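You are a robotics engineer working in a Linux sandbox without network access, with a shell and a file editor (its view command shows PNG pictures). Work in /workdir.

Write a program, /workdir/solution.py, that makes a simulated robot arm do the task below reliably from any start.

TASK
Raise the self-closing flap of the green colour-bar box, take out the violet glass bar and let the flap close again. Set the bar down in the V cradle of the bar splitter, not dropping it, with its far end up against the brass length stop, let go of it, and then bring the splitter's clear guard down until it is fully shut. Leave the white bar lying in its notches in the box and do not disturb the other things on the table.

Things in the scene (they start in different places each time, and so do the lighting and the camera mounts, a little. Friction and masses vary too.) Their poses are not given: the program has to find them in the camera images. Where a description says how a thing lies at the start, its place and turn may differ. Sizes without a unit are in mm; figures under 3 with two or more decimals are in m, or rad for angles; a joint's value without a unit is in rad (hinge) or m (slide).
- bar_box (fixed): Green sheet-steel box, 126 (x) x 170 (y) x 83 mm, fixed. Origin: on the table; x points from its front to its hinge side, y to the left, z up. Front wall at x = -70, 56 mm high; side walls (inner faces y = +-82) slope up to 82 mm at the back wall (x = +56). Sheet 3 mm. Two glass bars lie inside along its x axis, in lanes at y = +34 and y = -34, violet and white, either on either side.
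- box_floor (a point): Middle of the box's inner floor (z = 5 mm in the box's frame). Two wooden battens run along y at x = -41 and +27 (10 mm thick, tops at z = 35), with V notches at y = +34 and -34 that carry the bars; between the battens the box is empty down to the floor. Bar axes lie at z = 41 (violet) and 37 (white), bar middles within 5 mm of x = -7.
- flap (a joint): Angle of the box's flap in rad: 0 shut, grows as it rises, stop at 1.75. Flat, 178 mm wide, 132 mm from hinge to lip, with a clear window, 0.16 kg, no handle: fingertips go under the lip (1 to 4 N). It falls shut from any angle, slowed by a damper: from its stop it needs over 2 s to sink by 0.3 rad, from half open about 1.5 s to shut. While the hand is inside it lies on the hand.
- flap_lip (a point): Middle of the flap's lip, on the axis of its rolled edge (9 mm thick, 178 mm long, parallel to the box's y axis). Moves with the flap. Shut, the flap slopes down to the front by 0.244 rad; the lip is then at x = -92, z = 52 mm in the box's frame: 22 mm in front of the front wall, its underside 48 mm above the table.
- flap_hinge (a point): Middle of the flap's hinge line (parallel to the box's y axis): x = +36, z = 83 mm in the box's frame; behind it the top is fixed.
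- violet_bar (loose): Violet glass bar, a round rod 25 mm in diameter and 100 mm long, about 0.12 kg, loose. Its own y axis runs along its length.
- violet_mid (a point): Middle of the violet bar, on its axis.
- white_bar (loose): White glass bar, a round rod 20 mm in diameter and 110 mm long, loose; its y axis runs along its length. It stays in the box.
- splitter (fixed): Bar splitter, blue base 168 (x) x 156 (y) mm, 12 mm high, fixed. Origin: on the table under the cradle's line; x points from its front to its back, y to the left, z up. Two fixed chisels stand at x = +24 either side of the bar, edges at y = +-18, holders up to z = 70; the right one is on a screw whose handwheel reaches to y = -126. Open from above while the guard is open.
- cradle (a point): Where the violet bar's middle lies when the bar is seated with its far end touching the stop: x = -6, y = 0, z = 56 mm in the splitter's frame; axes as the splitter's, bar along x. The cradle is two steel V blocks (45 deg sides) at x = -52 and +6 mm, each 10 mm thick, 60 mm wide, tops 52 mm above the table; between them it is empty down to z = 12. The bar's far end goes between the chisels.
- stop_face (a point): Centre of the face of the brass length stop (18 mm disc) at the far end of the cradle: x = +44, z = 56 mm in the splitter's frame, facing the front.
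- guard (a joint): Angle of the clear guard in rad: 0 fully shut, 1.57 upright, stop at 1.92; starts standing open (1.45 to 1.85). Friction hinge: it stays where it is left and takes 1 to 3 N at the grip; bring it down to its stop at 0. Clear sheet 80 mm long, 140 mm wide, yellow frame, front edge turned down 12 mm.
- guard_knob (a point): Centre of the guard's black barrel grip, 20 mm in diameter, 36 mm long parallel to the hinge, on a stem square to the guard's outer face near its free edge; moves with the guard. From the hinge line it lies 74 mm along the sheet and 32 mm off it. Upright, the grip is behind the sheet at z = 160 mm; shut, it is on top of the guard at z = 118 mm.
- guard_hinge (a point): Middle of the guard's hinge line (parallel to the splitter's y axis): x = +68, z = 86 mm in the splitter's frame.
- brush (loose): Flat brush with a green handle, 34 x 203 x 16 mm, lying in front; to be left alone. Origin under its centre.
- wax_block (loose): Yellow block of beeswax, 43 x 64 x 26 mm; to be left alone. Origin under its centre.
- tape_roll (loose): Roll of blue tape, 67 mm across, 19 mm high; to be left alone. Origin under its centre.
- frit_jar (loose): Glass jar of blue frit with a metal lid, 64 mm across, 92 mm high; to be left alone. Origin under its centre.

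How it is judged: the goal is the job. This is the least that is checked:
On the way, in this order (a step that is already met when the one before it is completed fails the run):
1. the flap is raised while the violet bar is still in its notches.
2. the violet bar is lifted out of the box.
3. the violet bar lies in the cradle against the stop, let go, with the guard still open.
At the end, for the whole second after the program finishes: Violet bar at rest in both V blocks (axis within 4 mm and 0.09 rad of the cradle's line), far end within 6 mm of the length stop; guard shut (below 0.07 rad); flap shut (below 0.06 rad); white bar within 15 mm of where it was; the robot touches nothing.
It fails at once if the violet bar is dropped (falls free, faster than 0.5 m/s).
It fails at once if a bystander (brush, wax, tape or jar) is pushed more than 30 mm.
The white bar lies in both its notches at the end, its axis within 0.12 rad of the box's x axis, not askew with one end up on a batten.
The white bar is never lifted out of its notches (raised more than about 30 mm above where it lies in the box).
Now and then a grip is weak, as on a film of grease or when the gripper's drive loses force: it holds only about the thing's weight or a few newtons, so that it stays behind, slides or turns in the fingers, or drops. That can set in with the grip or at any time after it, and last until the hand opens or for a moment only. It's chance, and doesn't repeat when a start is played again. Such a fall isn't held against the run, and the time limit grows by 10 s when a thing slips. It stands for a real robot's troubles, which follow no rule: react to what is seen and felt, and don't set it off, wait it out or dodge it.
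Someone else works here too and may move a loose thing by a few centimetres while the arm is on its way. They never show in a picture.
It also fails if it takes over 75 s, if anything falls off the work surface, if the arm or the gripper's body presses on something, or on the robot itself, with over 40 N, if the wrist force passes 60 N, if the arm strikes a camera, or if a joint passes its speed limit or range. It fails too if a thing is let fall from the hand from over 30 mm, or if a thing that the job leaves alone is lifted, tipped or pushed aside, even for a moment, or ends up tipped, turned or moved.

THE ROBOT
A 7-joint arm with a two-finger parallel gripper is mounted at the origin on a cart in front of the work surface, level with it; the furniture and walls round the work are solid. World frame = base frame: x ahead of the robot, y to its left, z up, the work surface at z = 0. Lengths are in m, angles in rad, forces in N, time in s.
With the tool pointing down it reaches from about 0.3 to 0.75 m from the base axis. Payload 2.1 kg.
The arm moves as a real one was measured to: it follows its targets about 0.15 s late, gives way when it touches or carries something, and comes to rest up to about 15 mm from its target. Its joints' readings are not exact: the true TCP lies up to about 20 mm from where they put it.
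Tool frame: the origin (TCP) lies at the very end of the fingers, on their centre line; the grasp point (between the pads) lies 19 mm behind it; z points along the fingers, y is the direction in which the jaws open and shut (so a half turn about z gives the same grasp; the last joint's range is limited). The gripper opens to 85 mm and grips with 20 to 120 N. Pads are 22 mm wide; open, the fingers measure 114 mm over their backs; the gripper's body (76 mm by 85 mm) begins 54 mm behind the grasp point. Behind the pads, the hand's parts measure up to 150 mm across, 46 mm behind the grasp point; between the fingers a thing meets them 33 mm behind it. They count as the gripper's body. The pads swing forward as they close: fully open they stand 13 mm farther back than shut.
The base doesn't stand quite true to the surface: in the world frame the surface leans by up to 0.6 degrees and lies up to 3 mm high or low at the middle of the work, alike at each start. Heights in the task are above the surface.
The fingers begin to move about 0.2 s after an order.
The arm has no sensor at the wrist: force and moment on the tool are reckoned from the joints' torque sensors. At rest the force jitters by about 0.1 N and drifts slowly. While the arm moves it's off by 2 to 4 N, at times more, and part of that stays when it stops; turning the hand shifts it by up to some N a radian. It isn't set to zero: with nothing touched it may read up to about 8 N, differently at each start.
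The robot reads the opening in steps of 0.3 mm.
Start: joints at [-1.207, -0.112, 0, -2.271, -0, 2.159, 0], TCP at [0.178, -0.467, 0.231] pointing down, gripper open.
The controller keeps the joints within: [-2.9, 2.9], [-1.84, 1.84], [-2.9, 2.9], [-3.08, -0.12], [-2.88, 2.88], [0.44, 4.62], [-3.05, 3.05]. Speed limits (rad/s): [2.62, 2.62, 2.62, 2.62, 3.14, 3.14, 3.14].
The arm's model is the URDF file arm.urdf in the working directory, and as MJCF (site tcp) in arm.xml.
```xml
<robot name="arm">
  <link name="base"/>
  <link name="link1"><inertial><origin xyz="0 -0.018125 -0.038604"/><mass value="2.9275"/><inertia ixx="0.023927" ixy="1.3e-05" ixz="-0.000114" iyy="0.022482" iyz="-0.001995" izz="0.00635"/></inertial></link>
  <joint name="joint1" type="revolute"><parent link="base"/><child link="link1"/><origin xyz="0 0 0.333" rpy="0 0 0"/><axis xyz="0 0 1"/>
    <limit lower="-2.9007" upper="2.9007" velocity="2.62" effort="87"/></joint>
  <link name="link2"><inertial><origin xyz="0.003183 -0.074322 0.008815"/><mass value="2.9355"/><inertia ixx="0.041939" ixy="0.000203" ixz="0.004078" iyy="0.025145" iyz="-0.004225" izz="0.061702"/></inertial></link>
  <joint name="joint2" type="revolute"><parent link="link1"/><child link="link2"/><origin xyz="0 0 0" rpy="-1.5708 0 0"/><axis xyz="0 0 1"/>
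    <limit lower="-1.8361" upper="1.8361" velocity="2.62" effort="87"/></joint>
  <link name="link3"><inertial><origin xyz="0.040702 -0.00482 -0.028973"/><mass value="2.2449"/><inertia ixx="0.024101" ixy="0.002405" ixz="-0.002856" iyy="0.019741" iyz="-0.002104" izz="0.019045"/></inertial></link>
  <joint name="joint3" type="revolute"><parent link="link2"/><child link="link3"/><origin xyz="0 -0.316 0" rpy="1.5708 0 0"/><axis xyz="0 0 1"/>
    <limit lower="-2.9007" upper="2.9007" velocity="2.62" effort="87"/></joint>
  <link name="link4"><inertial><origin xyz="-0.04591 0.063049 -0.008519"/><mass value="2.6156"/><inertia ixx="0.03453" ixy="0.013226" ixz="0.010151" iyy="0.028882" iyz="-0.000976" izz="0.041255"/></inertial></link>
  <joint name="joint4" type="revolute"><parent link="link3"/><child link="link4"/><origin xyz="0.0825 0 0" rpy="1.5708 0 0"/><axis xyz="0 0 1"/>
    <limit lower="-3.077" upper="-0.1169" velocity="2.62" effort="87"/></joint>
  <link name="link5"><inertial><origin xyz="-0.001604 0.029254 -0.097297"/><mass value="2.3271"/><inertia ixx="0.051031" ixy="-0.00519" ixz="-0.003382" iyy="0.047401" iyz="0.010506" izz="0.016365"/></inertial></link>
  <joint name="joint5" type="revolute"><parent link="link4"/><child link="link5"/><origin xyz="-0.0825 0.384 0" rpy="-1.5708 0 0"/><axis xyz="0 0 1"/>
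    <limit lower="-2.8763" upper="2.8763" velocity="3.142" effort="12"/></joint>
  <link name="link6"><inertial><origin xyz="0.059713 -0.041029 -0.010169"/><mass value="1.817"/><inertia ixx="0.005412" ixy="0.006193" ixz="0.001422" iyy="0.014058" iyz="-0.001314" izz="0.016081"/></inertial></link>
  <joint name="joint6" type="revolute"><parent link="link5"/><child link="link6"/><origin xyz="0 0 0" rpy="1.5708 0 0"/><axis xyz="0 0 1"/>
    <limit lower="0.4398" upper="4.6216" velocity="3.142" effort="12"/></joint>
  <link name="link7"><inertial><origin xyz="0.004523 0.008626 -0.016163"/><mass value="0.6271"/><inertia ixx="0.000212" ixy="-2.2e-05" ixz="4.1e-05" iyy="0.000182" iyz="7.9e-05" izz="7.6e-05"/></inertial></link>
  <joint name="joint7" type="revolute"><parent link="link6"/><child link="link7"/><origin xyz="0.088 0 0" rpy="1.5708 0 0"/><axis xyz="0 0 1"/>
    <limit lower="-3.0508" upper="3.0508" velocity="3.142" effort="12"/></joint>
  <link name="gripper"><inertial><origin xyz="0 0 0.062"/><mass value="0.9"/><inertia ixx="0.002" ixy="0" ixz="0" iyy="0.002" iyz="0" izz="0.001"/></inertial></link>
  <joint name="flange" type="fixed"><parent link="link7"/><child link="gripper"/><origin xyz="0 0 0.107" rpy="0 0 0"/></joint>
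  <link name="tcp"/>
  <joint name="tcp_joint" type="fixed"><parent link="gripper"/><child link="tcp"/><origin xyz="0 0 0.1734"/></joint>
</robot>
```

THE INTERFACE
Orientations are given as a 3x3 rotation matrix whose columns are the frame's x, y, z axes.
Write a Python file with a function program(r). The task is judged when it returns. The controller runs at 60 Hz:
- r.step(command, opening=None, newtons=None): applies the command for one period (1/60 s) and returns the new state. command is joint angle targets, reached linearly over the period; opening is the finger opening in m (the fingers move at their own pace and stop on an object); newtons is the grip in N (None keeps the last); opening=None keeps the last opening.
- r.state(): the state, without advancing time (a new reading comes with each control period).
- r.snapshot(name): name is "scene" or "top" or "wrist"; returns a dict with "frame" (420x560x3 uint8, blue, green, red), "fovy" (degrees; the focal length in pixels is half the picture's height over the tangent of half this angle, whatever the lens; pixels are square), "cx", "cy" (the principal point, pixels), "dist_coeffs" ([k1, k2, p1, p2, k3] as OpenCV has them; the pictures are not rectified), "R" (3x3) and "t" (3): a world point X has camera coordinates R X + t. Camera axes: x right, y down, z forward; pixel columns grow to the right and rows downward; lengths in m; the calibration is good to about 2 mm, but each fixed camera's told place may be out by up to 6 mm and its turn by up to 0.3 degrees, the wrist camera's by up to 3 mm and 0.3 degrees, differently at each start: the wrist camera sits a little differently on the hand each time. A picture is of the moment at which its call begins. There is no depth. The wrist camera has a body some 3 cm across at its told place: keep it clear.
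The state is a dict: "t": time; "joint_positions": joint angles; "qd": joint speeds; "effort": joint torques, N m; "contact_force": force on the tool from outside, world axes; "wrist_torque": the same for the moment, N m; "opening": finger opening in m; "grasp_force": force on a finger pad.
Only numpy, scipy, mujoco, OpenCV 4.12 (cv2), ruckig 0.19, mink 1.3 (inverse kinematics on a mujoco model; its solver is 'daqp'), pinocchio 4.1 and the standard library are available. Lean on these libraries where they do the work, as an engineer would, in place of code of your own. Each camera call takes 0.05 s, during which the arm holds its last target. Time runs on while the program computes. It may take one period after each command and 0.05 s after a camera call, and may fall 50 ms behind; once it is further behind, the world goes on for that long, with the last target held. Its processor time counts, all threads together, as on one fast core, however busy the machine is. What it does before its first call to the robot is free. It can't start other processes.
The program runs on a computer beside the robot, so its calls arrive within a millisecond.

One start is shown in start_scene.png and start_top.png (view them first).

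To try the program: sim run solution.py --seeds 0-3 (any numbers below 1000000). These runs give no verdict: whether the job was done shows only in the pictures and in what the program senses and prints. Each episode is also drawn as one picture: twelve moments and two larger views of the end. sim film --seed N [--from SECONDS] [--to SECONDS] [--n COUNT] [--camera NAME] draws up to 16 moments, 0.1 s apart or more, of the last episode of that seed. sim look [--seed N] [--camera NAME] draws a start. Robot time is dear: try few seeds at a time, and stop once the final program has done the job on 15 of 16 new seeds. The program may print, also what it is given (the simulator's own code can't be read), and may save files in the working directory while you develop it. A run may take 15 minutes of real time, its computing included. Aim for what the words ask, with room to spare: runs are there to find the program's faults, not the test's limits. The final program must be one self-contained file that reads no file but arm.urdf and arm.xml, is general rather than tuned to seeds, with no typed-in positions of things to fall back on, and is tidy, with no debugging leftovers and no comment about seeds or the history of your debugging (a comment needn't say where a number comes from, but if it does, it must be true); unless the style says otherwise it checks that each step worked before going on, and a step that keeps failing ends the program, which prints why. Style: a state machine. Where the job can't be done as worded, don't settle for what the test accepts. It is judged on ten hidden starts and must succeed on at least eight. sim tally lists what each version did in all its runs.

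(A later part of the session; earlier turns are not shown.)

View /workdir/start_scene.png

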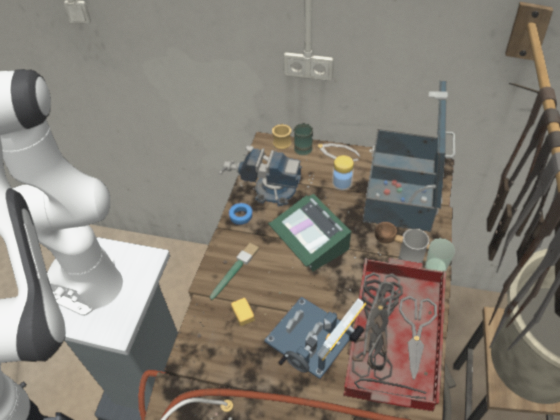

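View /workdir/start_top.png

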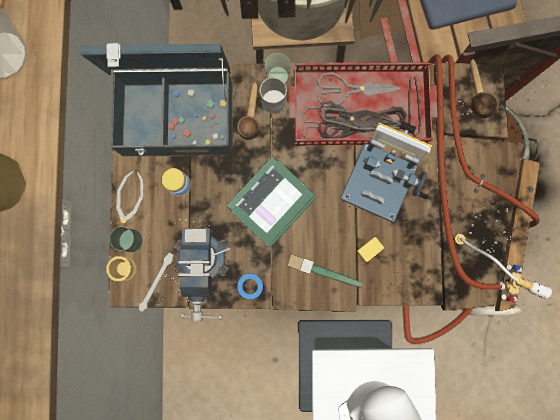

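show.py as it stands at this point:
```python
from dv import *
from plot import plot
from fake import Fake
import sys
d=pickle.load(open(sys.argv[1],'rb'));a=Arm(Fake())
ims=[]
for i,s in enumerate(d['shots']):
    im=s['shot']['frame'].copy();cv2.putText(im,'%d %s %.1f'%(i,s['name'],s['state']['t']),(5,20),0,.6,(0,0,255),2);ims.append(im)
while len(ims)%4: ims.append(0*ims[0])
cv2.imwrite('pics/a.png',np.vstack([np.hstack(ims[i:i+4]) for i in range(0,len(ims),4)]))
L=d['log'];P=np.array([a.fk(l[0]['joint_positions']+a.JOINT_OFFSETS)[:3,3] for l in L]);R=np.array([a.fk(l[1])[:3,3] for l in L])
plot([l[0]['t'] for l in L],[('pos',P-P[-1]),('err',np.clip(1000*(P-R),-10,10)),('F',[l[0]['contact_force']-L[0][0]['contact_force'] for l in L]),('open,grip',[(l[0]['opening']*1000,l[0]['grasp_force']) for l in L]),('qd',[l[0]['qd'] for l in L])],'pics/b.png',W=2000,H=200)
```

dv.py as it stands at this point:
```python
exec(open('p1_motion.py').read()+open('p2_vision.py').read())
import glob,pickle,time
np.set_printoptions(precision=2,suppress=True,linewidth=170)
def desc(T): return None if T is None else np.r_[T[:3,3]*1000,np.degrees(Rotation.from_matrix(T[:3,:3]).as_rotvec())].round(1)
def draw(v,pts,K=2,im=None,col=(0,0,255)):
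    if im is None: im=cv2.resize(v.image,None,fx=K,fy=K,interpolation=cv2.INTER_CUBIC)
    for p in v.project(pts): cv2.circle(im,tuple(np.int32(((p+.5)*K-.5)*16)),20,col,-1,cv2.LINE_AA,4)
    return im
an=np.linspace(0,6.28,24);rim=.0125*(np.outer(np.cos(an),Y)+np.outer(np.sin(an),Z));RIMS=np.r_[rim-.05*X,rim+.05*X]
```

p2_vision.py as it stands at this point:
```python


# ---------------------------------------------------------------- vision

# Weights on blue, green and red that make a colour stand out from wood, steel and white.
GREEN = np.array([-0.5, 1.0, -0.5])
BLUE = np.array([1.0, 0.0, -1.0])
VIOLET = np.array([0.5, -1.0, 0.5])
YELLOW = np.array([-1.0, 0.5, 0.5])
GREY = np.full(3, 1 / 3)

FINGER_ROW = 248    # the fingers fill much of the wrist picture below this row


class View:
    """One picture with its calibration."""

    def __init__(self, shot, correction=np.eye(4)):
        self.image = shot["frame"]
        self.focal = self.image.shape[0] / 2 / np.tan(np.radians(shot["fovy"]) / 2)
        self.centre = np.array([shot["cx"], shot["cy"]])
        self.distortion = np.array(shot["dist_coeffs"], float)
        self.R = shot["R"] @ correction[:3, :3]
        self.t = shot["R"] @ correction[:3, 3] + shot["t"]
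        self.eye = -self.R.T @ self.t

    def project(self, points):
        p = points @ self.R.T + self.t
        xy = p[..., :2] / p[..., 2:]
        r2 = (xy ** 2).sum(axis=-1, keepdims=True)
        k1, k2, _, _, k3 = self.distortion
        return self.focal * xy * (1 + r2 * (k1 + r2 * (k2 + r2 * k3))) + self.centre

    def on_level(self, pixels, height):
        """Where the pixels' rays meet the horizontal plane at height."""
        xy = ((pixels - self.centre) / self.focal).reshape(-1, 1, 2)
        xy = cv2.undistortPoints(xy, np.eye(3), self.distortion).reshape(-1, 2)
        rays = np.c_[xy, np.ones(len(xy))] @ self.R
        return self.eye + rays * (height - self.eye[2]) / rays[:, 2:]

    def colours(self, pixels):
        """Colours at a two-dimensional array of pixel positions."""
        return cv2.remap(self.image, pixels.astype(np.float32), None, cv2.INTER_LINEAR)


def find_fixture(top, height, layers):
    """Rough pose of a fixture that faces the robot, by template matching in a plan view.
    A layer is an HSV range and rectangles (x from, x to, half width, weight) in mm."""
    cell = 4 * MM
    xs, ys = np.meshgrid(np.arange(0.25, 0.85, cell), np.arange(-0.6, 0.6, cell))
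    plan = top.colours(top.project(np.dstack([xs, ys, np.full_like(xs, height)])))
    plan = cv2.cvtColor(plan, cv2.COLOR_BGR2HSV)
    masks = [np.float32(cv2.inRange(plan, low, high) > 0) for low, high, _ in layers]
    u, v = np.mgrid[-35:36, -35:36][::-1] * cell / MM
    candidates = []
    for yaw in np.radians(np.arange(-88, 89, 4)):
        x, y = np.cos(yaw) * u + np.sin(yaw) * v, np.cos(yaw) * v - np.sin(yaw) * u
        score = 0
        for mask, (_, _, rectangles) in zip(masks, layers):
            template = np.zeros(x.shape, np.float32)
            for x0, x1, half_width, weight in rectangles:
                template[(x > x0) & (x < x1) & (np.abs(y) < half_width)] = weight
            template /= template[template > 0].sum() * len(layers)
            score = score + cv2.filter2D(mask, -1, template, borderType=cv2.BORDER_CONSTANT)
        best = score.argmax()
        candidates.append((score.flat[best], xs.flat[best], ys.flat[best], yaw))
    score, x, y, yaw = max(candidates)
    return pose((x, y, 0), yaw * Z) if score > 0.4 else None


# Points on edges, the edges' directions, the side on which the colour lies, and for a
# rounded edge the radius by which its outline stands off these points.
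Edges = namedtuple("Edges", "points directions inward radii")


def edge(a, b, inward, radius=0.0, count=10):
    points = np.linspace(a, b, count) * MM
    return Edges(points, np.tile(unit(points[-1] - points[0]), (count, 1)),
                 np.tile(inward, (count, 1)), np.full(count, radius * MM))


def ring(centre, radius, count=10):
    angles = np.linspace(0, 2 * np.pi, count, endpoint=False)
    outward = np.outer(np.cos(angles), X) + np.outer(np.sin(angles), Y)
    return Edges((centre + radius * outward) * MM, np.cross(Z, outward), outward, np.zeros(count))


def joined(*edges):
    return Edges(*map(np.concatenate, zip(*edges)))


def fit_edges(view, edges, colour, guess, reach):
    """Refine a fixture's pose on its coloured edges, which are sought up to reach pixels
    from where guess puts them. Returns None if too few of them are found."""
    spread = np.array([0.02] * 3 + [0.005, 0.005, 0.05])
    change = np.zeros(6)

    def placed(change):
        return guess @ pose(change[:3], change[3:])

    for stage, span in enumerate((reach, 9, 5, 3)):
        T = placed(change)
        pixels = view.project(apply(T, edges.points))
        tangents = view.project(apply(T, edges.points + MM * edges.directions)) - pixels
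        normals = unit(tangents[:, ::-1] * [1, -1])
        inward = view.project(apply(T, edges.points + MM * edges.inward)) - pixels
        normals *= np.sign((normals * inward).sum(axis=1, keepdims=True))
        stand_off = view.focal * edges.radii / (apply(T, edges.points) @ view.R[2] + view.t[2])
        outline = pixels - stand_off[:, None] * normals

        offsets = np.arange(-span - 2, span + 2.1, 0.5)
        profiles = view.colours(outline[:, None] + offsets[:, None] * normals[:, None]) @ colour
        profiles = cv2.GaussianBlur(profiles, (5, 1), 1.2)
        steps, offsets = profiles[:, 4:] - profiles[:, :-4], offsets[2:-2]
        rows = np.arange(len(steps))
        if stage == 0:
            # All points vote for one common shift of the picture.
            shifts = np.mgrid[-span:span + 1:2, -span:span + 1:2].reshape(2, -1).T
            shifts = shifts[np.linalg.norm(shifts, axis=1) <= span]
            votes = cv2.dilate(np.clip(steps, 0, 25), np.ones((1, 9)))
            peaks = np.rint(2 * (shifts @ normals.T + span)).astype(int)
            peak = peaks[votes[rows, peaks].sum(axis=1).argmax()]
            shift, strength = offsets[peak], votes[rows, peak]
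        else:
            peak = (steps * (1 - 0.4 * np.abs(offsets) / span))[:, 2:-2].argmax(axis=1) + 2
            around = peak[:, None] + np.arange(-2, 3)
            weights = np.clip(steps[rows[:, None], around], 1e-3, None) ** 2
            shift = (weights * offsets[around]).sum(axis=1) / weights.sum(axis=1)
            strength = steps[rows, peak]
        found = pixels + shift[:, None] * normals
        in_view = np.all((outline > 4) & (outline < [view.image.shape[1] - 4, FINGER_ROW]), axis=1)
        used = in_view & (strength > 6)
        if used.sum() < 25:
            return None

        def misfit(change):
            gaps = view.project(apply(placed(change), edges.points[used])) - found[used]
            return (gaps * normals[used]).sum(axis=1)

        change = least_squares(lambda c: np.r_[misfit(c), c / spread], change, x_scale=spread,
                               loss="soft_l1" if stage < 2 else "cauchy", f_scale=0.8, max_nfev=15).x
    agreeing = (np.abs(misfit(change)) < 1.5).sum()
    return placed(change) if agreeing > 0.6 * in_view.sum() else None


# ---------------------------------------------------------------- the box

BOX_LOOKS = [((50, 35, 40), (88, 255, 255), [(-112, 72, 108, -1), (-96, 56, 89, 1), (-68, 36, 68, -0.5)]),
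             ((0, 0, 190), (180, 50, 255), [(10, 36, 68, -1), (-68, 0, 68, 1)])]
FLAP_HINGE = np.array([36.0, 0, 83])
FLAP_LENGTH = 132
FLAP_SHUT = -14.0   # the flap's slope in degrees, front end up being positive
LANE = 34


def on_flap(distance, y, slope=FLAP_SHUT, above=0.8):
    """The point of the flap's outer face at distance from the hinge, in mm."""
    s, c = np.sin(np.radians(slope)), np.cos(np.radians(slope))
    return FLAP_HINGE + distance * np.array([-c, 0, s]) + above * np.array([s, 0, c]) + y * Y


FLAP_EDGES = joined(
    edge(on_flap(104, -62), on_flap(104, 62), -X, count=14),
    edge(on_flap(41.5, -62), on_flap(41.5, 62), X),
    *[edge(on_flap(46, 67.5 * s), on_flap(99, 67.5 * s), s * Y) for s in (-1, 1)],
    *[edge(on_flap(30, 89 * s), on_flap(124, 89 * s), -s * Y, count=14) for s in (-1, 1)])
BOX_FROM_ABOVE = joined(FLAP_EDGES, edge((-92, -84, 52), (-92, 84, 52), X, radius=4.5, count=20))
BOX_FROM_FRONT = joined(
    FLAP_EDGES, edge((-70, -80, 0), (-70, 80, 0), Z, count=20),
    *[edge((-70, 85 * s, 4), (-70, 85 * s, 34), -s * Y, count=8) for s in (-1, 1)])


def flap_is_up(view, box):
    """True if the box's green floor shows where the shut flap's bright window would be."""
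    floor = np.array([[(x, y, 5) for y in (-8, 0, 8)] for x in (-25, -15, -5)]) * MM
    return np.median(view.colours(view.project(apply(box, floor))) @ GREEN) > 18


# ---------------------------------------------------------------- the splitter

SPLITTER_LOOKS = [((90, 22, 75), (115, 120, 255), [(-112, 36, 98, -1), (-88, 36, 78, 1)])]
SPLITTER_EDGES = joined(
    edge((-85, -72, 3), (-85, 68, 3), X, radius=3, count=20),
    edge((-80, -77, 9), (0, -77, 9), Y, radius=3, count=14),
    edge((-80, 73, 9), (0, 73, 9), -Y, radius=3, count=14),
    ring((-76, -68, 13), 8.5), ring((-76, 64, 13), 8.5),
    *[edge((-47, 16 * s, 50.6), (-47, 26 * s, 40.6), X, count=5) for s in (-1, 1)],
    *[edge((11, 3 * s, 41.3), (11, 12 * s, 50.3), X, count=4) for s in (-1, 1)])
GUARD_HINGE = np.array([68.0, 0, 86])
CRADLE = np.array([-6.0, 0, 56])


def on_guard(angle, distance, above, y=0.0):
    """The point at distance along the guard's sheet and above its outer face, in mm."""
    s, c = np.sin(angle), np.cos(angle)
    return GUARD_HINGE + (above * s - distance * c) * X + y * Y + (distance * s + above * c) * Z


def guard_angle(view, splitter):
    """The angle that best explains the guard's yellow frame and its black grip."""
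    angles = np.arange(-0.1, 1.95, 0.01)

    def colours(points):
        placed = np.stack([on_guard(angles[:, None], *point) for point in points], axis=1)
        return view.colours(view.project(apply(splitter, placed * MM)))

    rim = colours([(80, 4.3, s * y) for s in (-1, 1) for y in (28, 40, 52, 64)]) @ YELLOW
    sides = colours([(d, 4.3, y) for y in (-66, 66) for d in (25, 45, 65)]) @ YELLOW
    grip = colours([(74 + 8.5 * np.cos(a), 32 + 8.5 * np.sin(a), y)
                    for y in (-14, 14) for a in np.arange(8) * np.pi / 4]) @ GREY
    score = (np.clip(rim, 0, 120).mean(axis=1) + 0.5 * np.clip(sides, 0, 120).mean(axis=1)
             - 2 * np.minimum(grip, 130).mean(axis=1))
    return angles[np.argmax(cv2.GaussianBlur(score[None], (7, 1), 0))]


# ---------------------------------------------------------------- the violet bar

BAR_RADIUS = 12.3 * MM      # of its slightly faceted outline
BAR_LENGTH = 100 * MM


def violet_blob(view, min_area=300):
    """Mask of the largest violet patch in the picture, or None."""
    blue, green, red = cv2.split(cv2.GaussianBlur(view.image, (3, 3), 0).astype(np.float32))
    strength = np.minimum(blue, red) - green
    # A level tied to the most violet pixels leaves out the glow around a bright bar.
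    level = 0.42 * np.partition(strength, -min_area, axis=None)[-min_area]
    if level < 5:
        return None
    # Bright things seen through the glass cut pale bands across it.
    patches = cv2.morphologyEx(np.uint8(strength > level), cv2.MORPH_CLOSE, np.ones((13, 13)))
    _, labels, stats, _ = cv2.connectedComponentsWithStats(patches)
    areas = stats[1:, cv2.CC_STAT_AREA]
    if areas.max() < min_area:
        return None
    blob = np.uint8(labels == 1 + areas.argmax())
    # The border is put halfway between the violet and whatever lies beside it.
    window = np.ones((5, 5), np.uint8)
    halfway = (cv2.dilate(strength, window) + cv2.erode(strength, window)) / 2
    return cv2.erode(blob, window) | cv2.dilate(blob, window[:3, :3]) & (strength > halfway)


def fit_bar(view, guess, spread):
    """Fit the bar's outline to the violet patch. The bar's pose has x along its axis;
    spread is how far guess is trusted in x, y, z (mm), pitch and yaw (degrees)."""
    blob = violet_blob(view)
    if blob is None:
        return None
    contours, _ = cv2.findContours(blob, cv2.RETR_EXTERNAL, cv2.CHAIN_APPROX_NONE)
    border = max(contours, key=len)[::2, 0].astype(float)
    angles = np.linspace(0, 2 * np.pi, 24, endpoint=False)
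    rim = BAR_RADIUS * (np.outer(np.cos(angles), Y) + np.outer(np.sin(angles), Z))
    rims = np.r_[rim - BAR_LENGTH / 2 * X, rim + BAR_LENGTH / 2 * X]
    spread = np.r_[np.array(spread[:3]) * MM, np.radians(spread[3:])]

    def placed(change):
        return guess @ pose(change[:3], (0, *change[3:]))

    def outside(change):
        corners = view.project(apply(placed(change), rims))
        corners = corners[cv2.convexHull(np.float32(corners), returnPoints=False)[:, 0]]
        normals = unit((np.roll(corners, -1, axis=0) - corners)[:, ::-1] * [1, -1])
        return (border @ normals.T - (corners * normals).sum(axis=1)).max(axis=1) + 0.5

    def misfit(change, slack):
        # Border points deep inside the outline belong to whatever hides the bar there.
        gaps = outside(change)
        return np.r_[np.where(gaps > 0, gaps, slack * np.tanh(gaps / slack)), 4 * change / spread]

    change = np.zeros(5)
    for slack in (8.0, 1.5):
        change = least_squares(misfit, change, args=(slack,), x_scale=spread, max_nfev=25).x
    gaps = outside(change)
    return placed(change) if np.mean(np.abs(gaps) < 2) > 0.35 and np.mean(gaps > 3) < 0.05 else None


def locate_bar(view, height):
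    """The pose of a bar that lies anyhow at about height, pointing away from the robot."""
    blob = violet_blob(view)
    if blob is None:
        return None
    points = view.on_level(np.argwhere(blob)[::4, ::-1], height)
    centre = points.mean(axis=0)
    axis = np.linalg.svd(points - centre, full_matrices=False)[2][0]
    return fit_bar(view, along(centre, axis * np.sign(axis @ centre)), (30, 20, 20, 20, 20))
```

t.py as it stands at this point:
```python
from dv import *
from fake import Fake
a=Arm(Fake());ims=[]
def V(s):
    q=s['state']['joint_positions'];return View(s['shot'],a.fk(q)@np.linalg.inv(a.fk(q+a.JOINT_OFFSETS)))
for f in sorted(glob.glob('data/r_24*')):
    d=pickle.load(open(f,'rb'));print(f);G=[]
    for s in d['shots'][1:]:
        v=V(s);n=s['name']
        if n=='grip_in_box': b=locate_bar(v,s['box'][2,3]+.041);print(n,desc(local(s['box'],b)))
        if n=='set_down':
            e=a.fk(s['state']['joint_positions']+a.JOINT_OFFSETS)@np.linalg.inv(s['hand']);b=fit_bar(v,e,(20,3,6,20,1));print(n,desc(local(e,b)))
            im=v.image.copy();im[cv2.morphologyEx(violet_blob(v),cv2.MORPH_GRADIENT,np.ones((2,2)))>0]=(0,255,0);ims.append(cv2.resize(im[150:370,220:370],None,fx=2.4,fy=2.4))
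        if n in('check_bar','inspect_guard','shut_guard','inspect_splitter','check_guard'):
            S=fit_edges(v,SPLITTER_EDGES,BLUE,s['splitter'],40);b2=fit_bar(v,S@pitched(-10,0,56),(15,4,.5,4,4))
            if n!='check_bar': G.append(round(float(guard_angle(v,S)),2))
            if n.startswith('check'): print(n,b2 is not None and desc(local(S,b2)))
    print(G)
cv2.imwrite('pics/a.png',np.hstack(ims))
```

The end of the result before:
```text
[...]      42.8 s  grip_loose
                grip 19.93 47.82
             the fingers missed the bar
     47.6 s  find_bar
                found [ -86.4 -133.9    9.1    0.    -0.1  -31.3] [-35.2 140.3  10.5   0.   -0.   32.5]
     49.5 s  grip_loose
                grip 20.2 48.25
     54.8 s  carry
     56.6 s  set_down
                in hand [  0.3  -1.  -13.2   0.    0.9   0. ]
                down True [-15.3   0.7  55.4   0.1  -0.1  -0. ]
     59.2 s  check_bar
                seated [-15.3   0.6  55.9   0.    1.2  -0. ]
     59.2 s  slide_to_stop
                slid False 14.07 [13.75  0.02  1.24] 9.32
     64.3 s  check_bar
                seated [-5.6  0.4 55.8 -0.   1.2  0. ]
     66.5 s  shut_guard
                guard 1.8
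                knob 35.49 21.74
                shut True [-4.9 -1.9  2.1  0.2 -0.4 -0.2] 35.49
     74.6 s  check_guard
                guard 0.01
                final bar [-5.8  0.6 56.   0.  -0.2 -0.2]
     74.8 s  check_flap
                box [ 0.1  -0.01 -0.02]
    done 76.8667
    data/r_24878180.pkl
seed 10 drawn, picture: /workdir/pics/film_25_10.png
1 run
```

```bash
cd /workdir; python3 show.py data/r_24630174.pkl; cp pics/a.png pics/a4.png; python3 show.py data/r_24878180.pkl; python3 - <<'E'
from dv import *
d=pickle.load(open('data/r_24630174.pkl','rb'));print(desc(d['splitter']),desc(d['box']))
E
```

View /workdir/pics/a4.png

View /workdir/pics/a.png

View /workdir/pics/b.png

```text
[546.  16.   0.   0.   0. -28.] [578. 284.   0.   0.   0.  48.]
```

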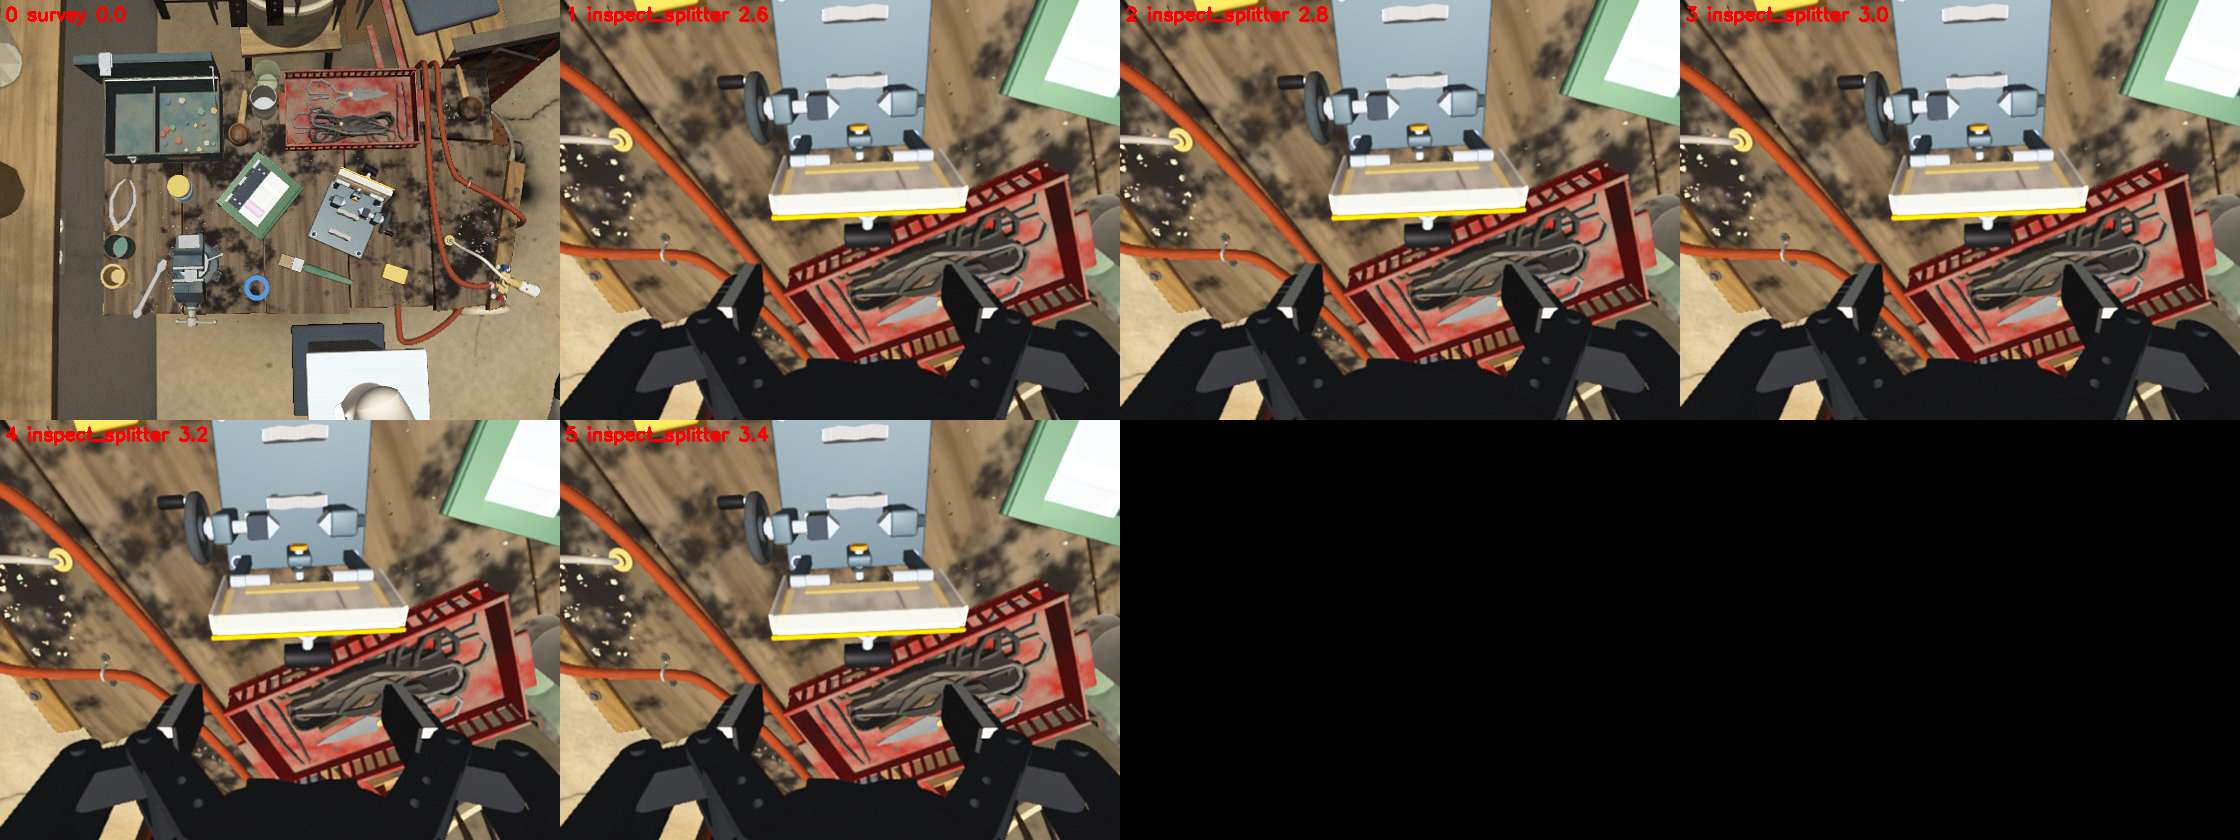

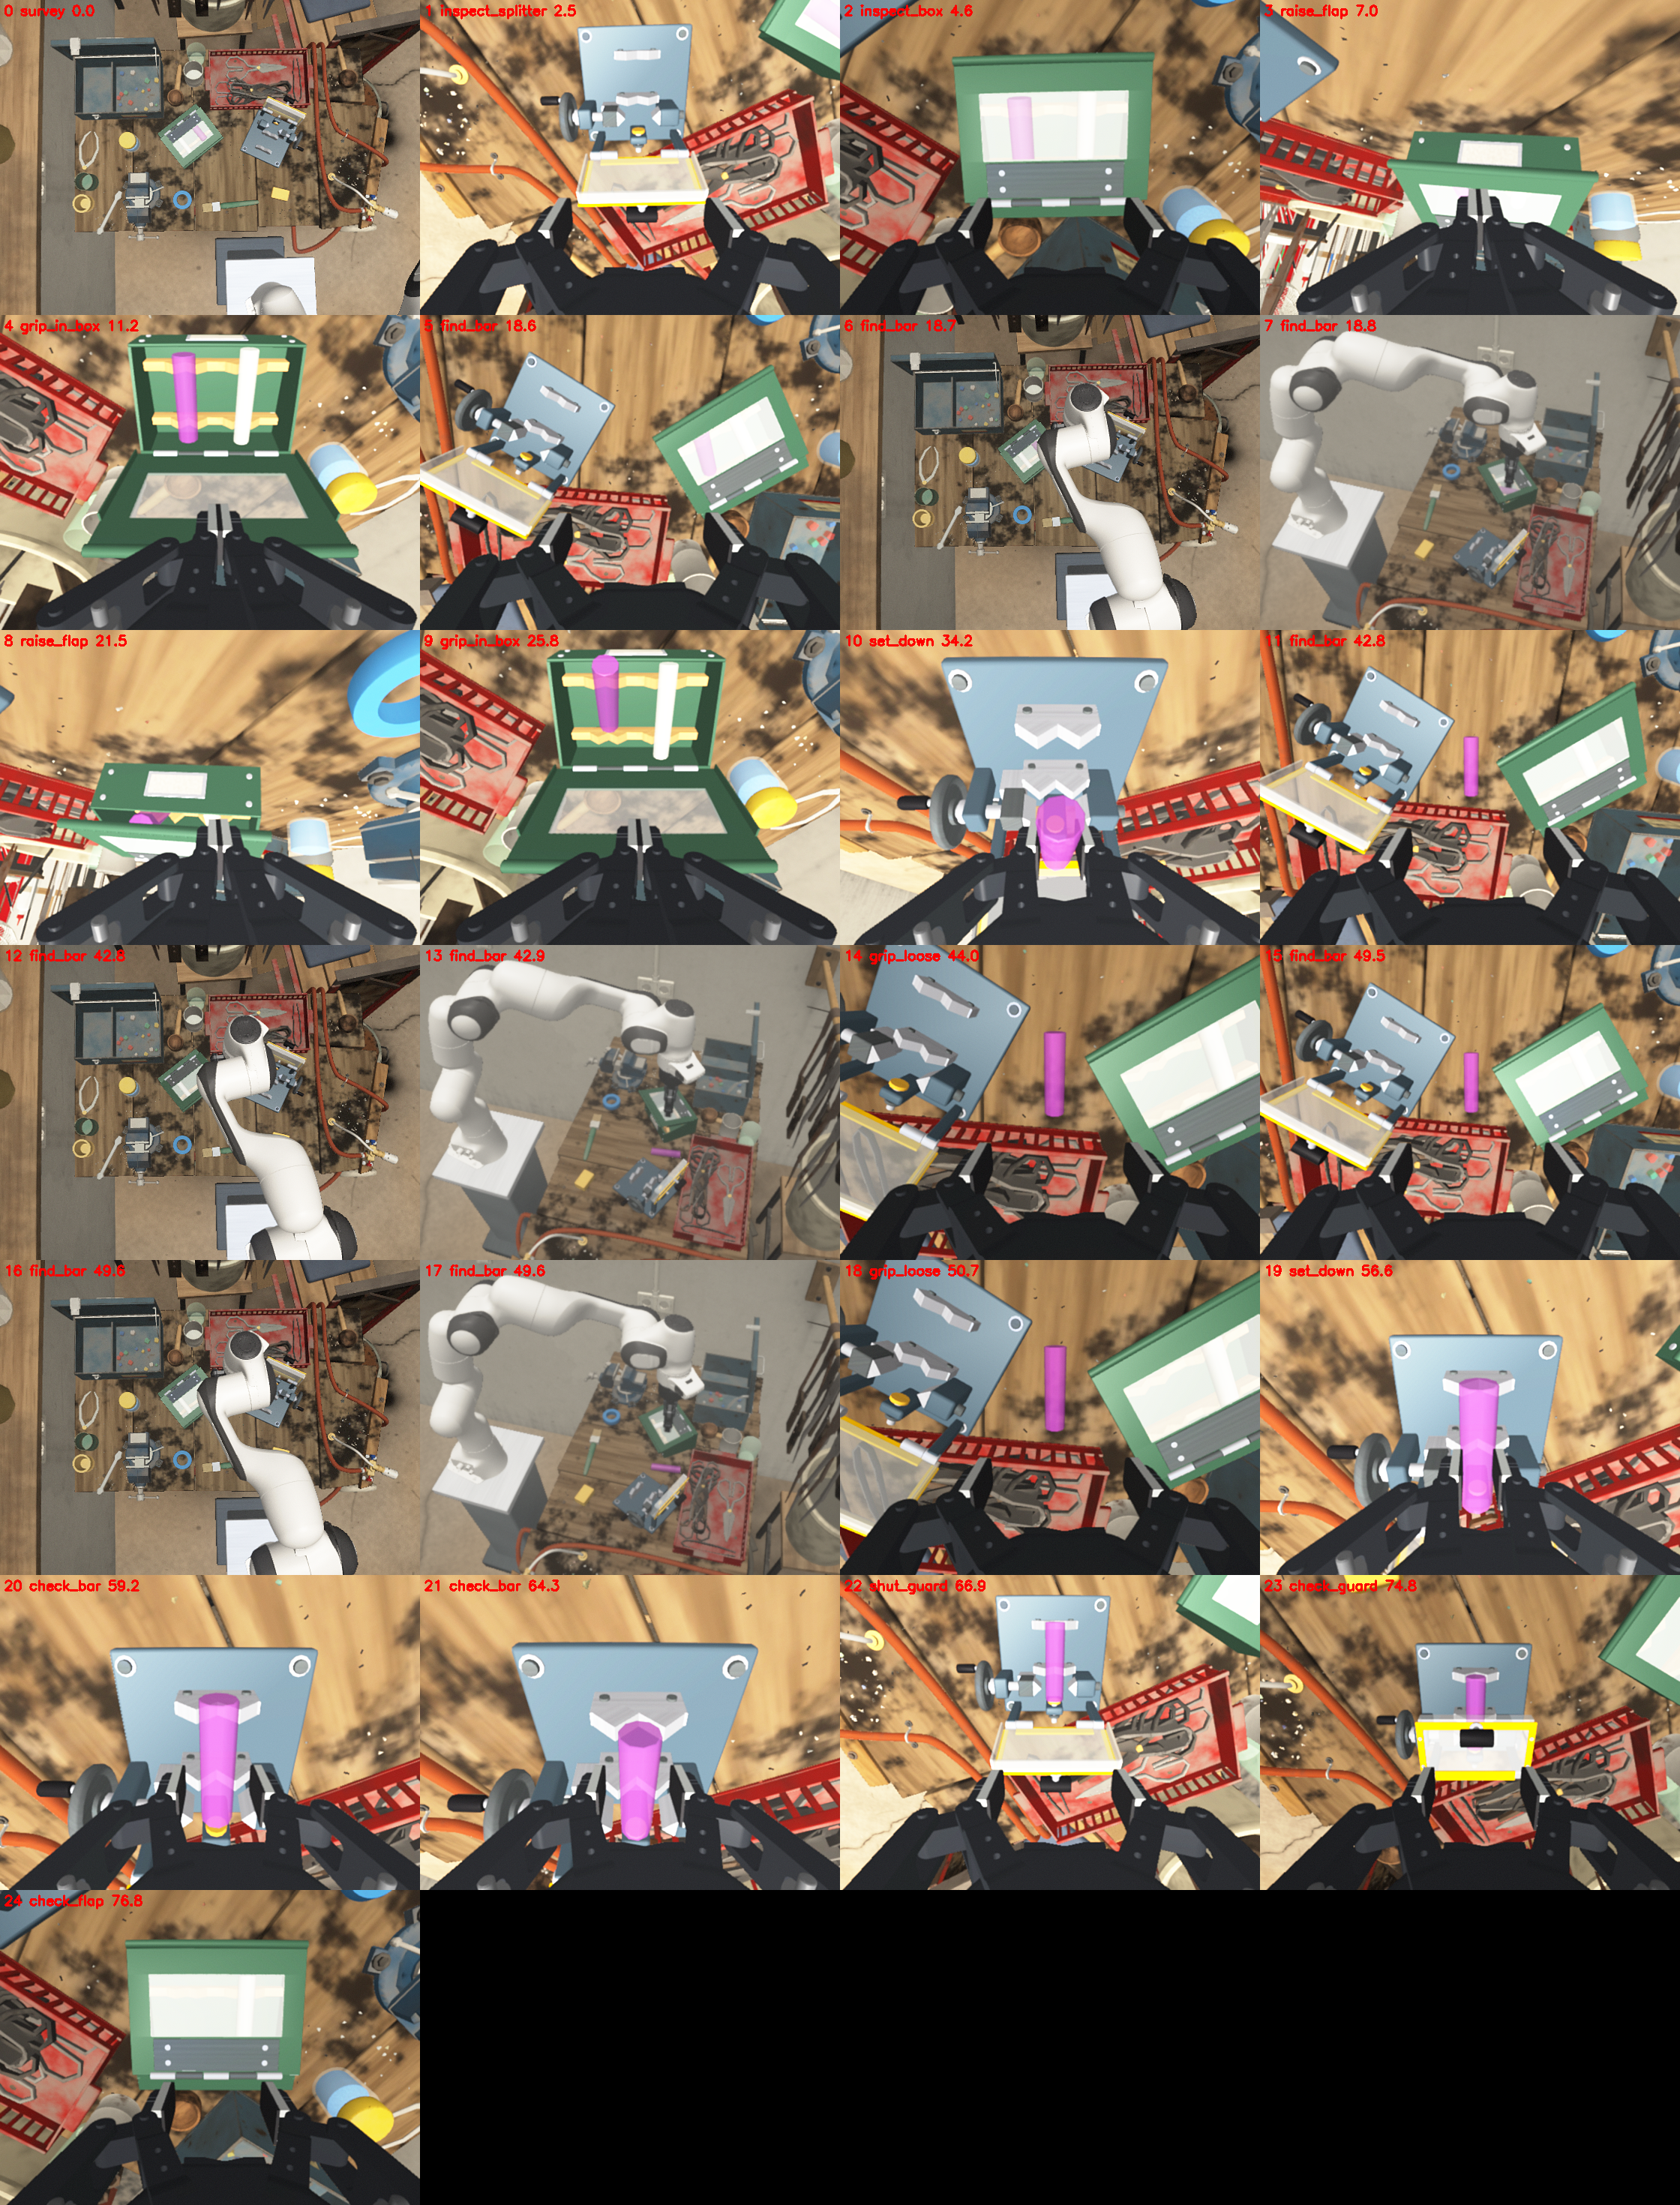

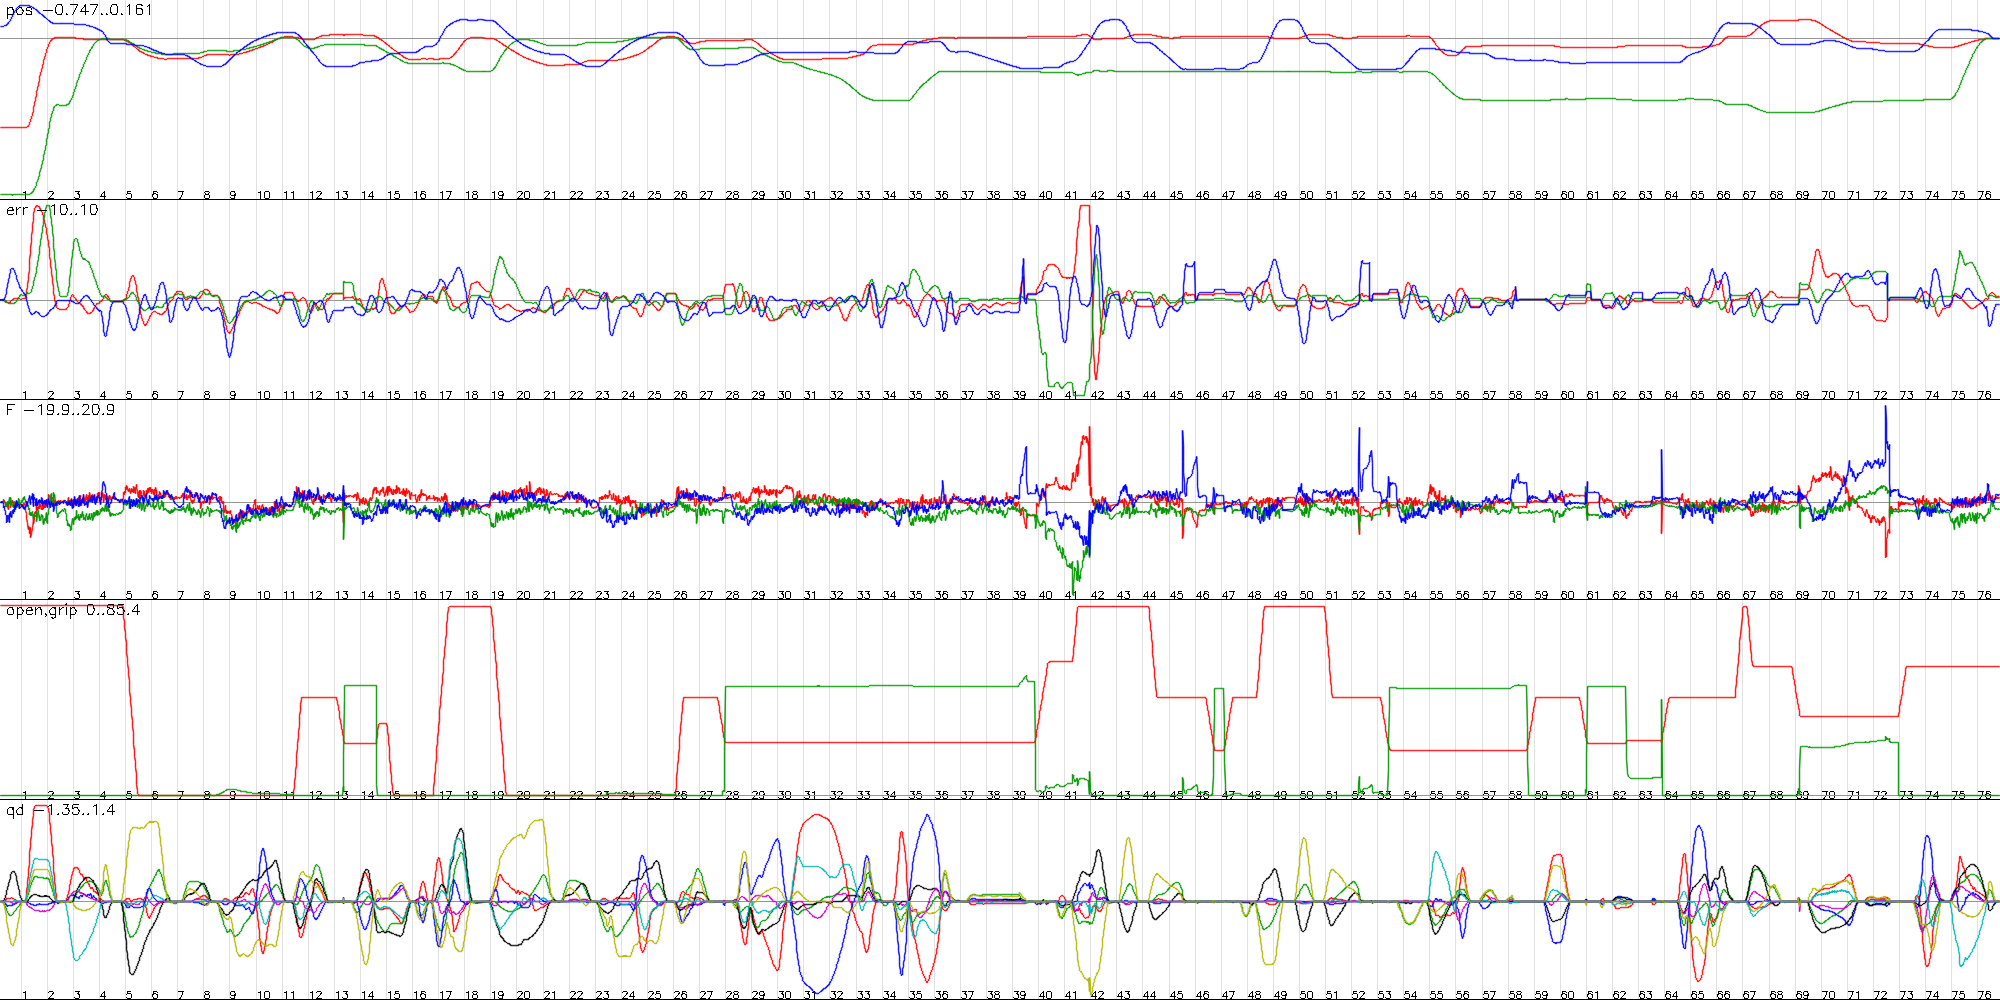

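```bash
cd /workdir; python3 - <<'E'
s=open('p2_vision.py').read()
a=s.index("def find_fixture");b=s.index("    u, v = np.mgrid")
s=s[:a]+'''def find_fixture(view, height, layers):
    """Rough pose of a fixture that faces the robot, by template matching in a plan view at
    height (mm). A layer is a colour, the levels between which it comes to count, and
    rectangles (x from, x to, half width, weight) in mm."""
    cell = 4 * MM
    xs, ys = np.meshgrid(np.arange(0.25, 0.85, cell), np.arange(-0.6, 0.6, cell))
    plan = view.colours(view.project(np.dstack([xs, ys, np.full_like(xs, height * MM)])))
    lit = plan.max(axis=2) > 60
    masks = [np.float32(lit * np.interp(plan @ colour, levels, (0, 1))) for colour, levels, _ in layers]
'''+s[b:]
a=s.index("BOX_LOOKS =");b=s.index("FLAP_HINGE =")
s=s[:a]+'''BOX_LOOKS = [(GREEN, (6, 16), [(-112, 72, 108, -1), (-96, 56, 89, 1), (-68, 36, 68, -0.5)]),
             (GREY, (150, 210), [(10, 36, 68, -1), (-68, 0, 68, 1)])]
'''+s[b:]
a=s.index("SPLITTER_LOOKS =");b=s.index("SPLITTER_EDGES =")
s=s[:a]+'''SPLITTER_LOOKS = [(BLUE, (-10, 10), [(-116, 10, 104, -1), (-88, 70, 78, 1)])]
'''+s[b:]
open('p2_vision.py','w').write(s)
E
cat > t3.py <<'E'
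from dv import *
import dv
src=open('p2_vision.py').read();src=src[src.index('def find_fixture'):src.index('# Points on edges')].replace("return pose((x, y, 0), yaw * Z) if score > 0.4 else None","return pose((x, y, 0), yaw * Z),score,max([0]+[c[0] for c in candidates if np.hypot(c[1]-x,c[2]-y)>.07])")
exec(src)
seen=set()
for f in sorted(glob.glob('data/r_24*'))+sorted(glob.glob('data/start*')):
    d=pickle.load(open(f,'rb'));sh=d['top'] if 'top' in d else d['shots'][0]['shot'];k=tuple(np.round(sh['t'],5))
    if k in seen: continue
    seen.add(k);v=View(sh);B,s1,s2=find_fixture(v,70,BOX_LOOKS);S,s3,s4=find_fixture(v,12,SPLITTER_LOOKS)
    print(f,desc(local(d.get('box',np.eye(4)),B))[[0,1,5]],np.array([s1,s2]),desc(local(d.get('splitter',np.eye(4)),S))[[0,1,5]],np.array([s3,s4]))
    if 'shots' in d:
        r=find_fixture(View(d['shots'][1]['shot']),12,SPLITTER_LOOKS);print('      wrist',desc(local(d['splitter'],r[0]))[[0,1,5]],np.array(r[1:]))
E
python3 t3.py
```

```text
data/r_24019917.pkl [ 0.5  5.8 -1.7] [0.81 0.  ] [-8.5  1.4 -1.5] [0.85 0.  ]
      wrist [ 16.5 -12.9  -1.5] [0.89 0.  ]
data/r_24032567.pkl [-0.1 -5.   0.5] [0.84 0.  ] [-1.4 -5.9  0.1] [0.88 0.  ]
      wrist [ 13.4 -14.1   0.1] [0.94 0.  ]
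data/r_24184503.pkl [-3.3  2.  -2.7] [0.84 0.  ] [-9.7 -3.4 -1.5] [0.91 0.79]
      wrist [ 13.7 -13.9  -1.5] [0.94 0.  ]
data/r_24215665.pkl [ 1.  -5.6  1. ] [0.85 0.  ] [-0.1 -4.8 -1.2] [0.89 0.  ]
      wrist [ 14.6 -13.3  -1.2] [0.92 0.  ]
data/r_24245935.pkl [-6.1 -8.2 -1.2] [0.84 0.  ] [ 1.2 -9.7  0.4] [0.9 0. ]
      wrist [17.4 -6.8  0.4] [0.9 0. ]
data/r_24433357.pkl [ 1.3 -4.9  0.2] [0.84 0.22] [-5.  -8.2 -0.9] [0.89 0.83]
      wrist [ 14.4 -12.9  -0.9] [0.91 0.  ]
data/r_24453329.pkl [-5.8 -2.4  1.7] [0.83 0.  ] [-1.2 -9.6 -0.2] [0.9  0.78]
      wrist [16.7 -9.2 -0.2] [0.93 0.  ]
data/r_24612026.pkl [-5.7 -1.6 -0.7] [0.85 0.  ] [-4.3 -6.5 -1.9] [0.89 0.75]
      wrist [ 14.1 -14.2  -1.9] [0.92 0.  ]
data/r_24630174.pkl [0. 0. 0.] [0.85 0.  ] [-44.7  -1.1   4. ] [0.87 0.  ]
      wrist [-14.4   1.4   4. ] [0.84 0.  ]
data/r_24724064.pkl [ 1.8 -6.9 -1.6] [0.84 0.  ] [-0.3 -3.8  0. ] [0.91 0.76]
      wrist [15.6 -9.9  0. ] [0.96 0.  ]
data/r_24878180.pkl [-3.6  1.9 -1.4] [0.83 0.22] [-5.8 -3.1 -1.5] [0.9 0. ]
      wrist [ 15.6 -10.3  -1.5] [0.91 0.  ]
```

```bash
cd /workdir; cat > t4.py <<'E'
from dv import *
src=open('p2_vision.py').read();src=src[src.index('def find_fixture'):src.index('# Points on edges')].replace("return pose((x, y, 0), yaw * Z) if score > 0.4 else None","return pose((x, y, 0), yaw * Z),score,max([(0,0,0,0)]+[c for c in candidates if np.hypot(c[1]-x,c[2]-y)>.07])").replace("        best = score.argmax()","        best=(score*(ys>.2)).argmax();candidates.append((score.flat[best], xs.flat[best], ys.flat[best], yaw))\n        best = score.argmax()")
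exec(src)
seen=set();V=[]
for f in sorted(glob.glob('data/r_24*')):
    d=pickle.load(open(f,'rb'));sh=d['shots'][0]['shot'];k=tuple(np.round(sh['t'],5))
    if k not in seen: seen.add(k);V.append((View(sh),d['splitter']))
for L in (SPLITTER_LOOKS,SPLITTER_LOOKS+[(GREY,(70,110),[(-88,0,78,1)])],[(BLUE, (-10, 10), [(-116, 10, 104, -1), (-88, 70, 78, 1)]),(GREY,(70,115),[(-88,110,78,1)])]):
  print()
  for v,S in V:
    r=find_fixture(v,12,L);print(desc(local(S,r[0]))[[0,1,5]],round(r[1],2),np.array(r[2]))
E
python3 t4.py
```

```text

[-8.5  1.4 -1.5] 0.85 [ 0.52  0.57  0.26 -0.63]
[-1.4 -5.9  0.1] 0.88 [ 0.65  0.54  0.31 -0.84]
[-9.7 -3.4 -1.5] 0.91 [0.79 0.77 0.47 1.54]
[-0.1 -4.8 -1.2] 0.89 [ 0.68  0.59  0.32 -0.91]
[ 1.2 -9.7  0.4] 0.9 [ 0.72  0.52  0.29 -0.7 ]
[-5.  -8.2 -0.9] 0.89 [0.83 0.77 0.47 1.54]
[-1.2 -9.6 -0.2] 0.9 [0.78 0.77 0.47 1.54]
[-4.3 -6.5 -1.9] 0.89 [0.75 0.77 0.47 1.54]
[-44.7  -1.1   4. ] 0.87 [0.57 0.77 0.47 1.54]
[-0.3 -3.8  0. ] 0.91 [ 0.76  0.58  0.26 -0.63]
[-5.8 -3.1 -1.5] 0.9 [ 0.58  0.6   0.28 -0.91]

[-8.5  1.4 -1.5] 0.9 [0.71 0.78 0.47 0.  ]
[-1.4 -5.9  0.1] 0.93 [0.79 0.79 0.46 0.  ]
[-9.7 -3.4 -1.5] 0.94 [0.88 0.77 0.48 1.54]
[-0.1 -4.8 -1.2] 0.93 [0.76 0.79 0.46 0.  ]
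[ 1.2 -9.7  0.4] 0.94 [ 0.82  0.52  0.29 -0.7 ]
[-1.3 -6.6 -0.9] 0.92 [0.89 0.77 0.47 1.54]
[-1.2 -9.6 -0.2] 0.93 [0.87 0.77 0.47 1.54]
[-4.3 -6.5 -1.9] 0.92 [0.86 0.77 0.47 1.54]
[-44.7  -1.1   4. ] 0.93 [0.78 0.78 0.46 0.  ]
[ 5.  -5.8  0. ] 0.94 [0.86 0.79 0.46 0.  ]
[-5.8 -3.1 -1.5] 0.94 [ 0.78  0.6   0.28 -0.98]

[-8.5  1.4 -1.5] 0.84 [0.65 0.77 0.48 1.54]
[-1.4 -5.9  0.1] 0.87 [0.74 0.77 0.47 1.54]
[-9.7 -3.4 -1.5] 0.89 [0.85 0.77 0.47 1.54]
[-0.1 -4.8 -1.2] 0.9 [ 0.72  0.59  0.32 -0.91]
[ 1.2 -9.7  0.4] 0.9 [0.78 0.77 0.47 1.54]
[-1.3 -6.6 -0.9] 0.87 [0.86 0.77 0.47 1.54]
[-1.2 -9.6 -0.2] 0.89 [0.82 0.77 0.47 1.54]
[-4.3 -6.5 -1.9] 0.87 [0.82 0.77 0.47 1.54]
[-44.7  -1.1   4. ] 0.89 [0.73 0.77 0.47 1.54]
[ 5.  -5.8  0. ] 0.88 [0.81 0.77 0.47 1.54]
[-5.8 -3.1 -1.5] 0.9 [ 0.76  0.6   0.28 -0.91]
```

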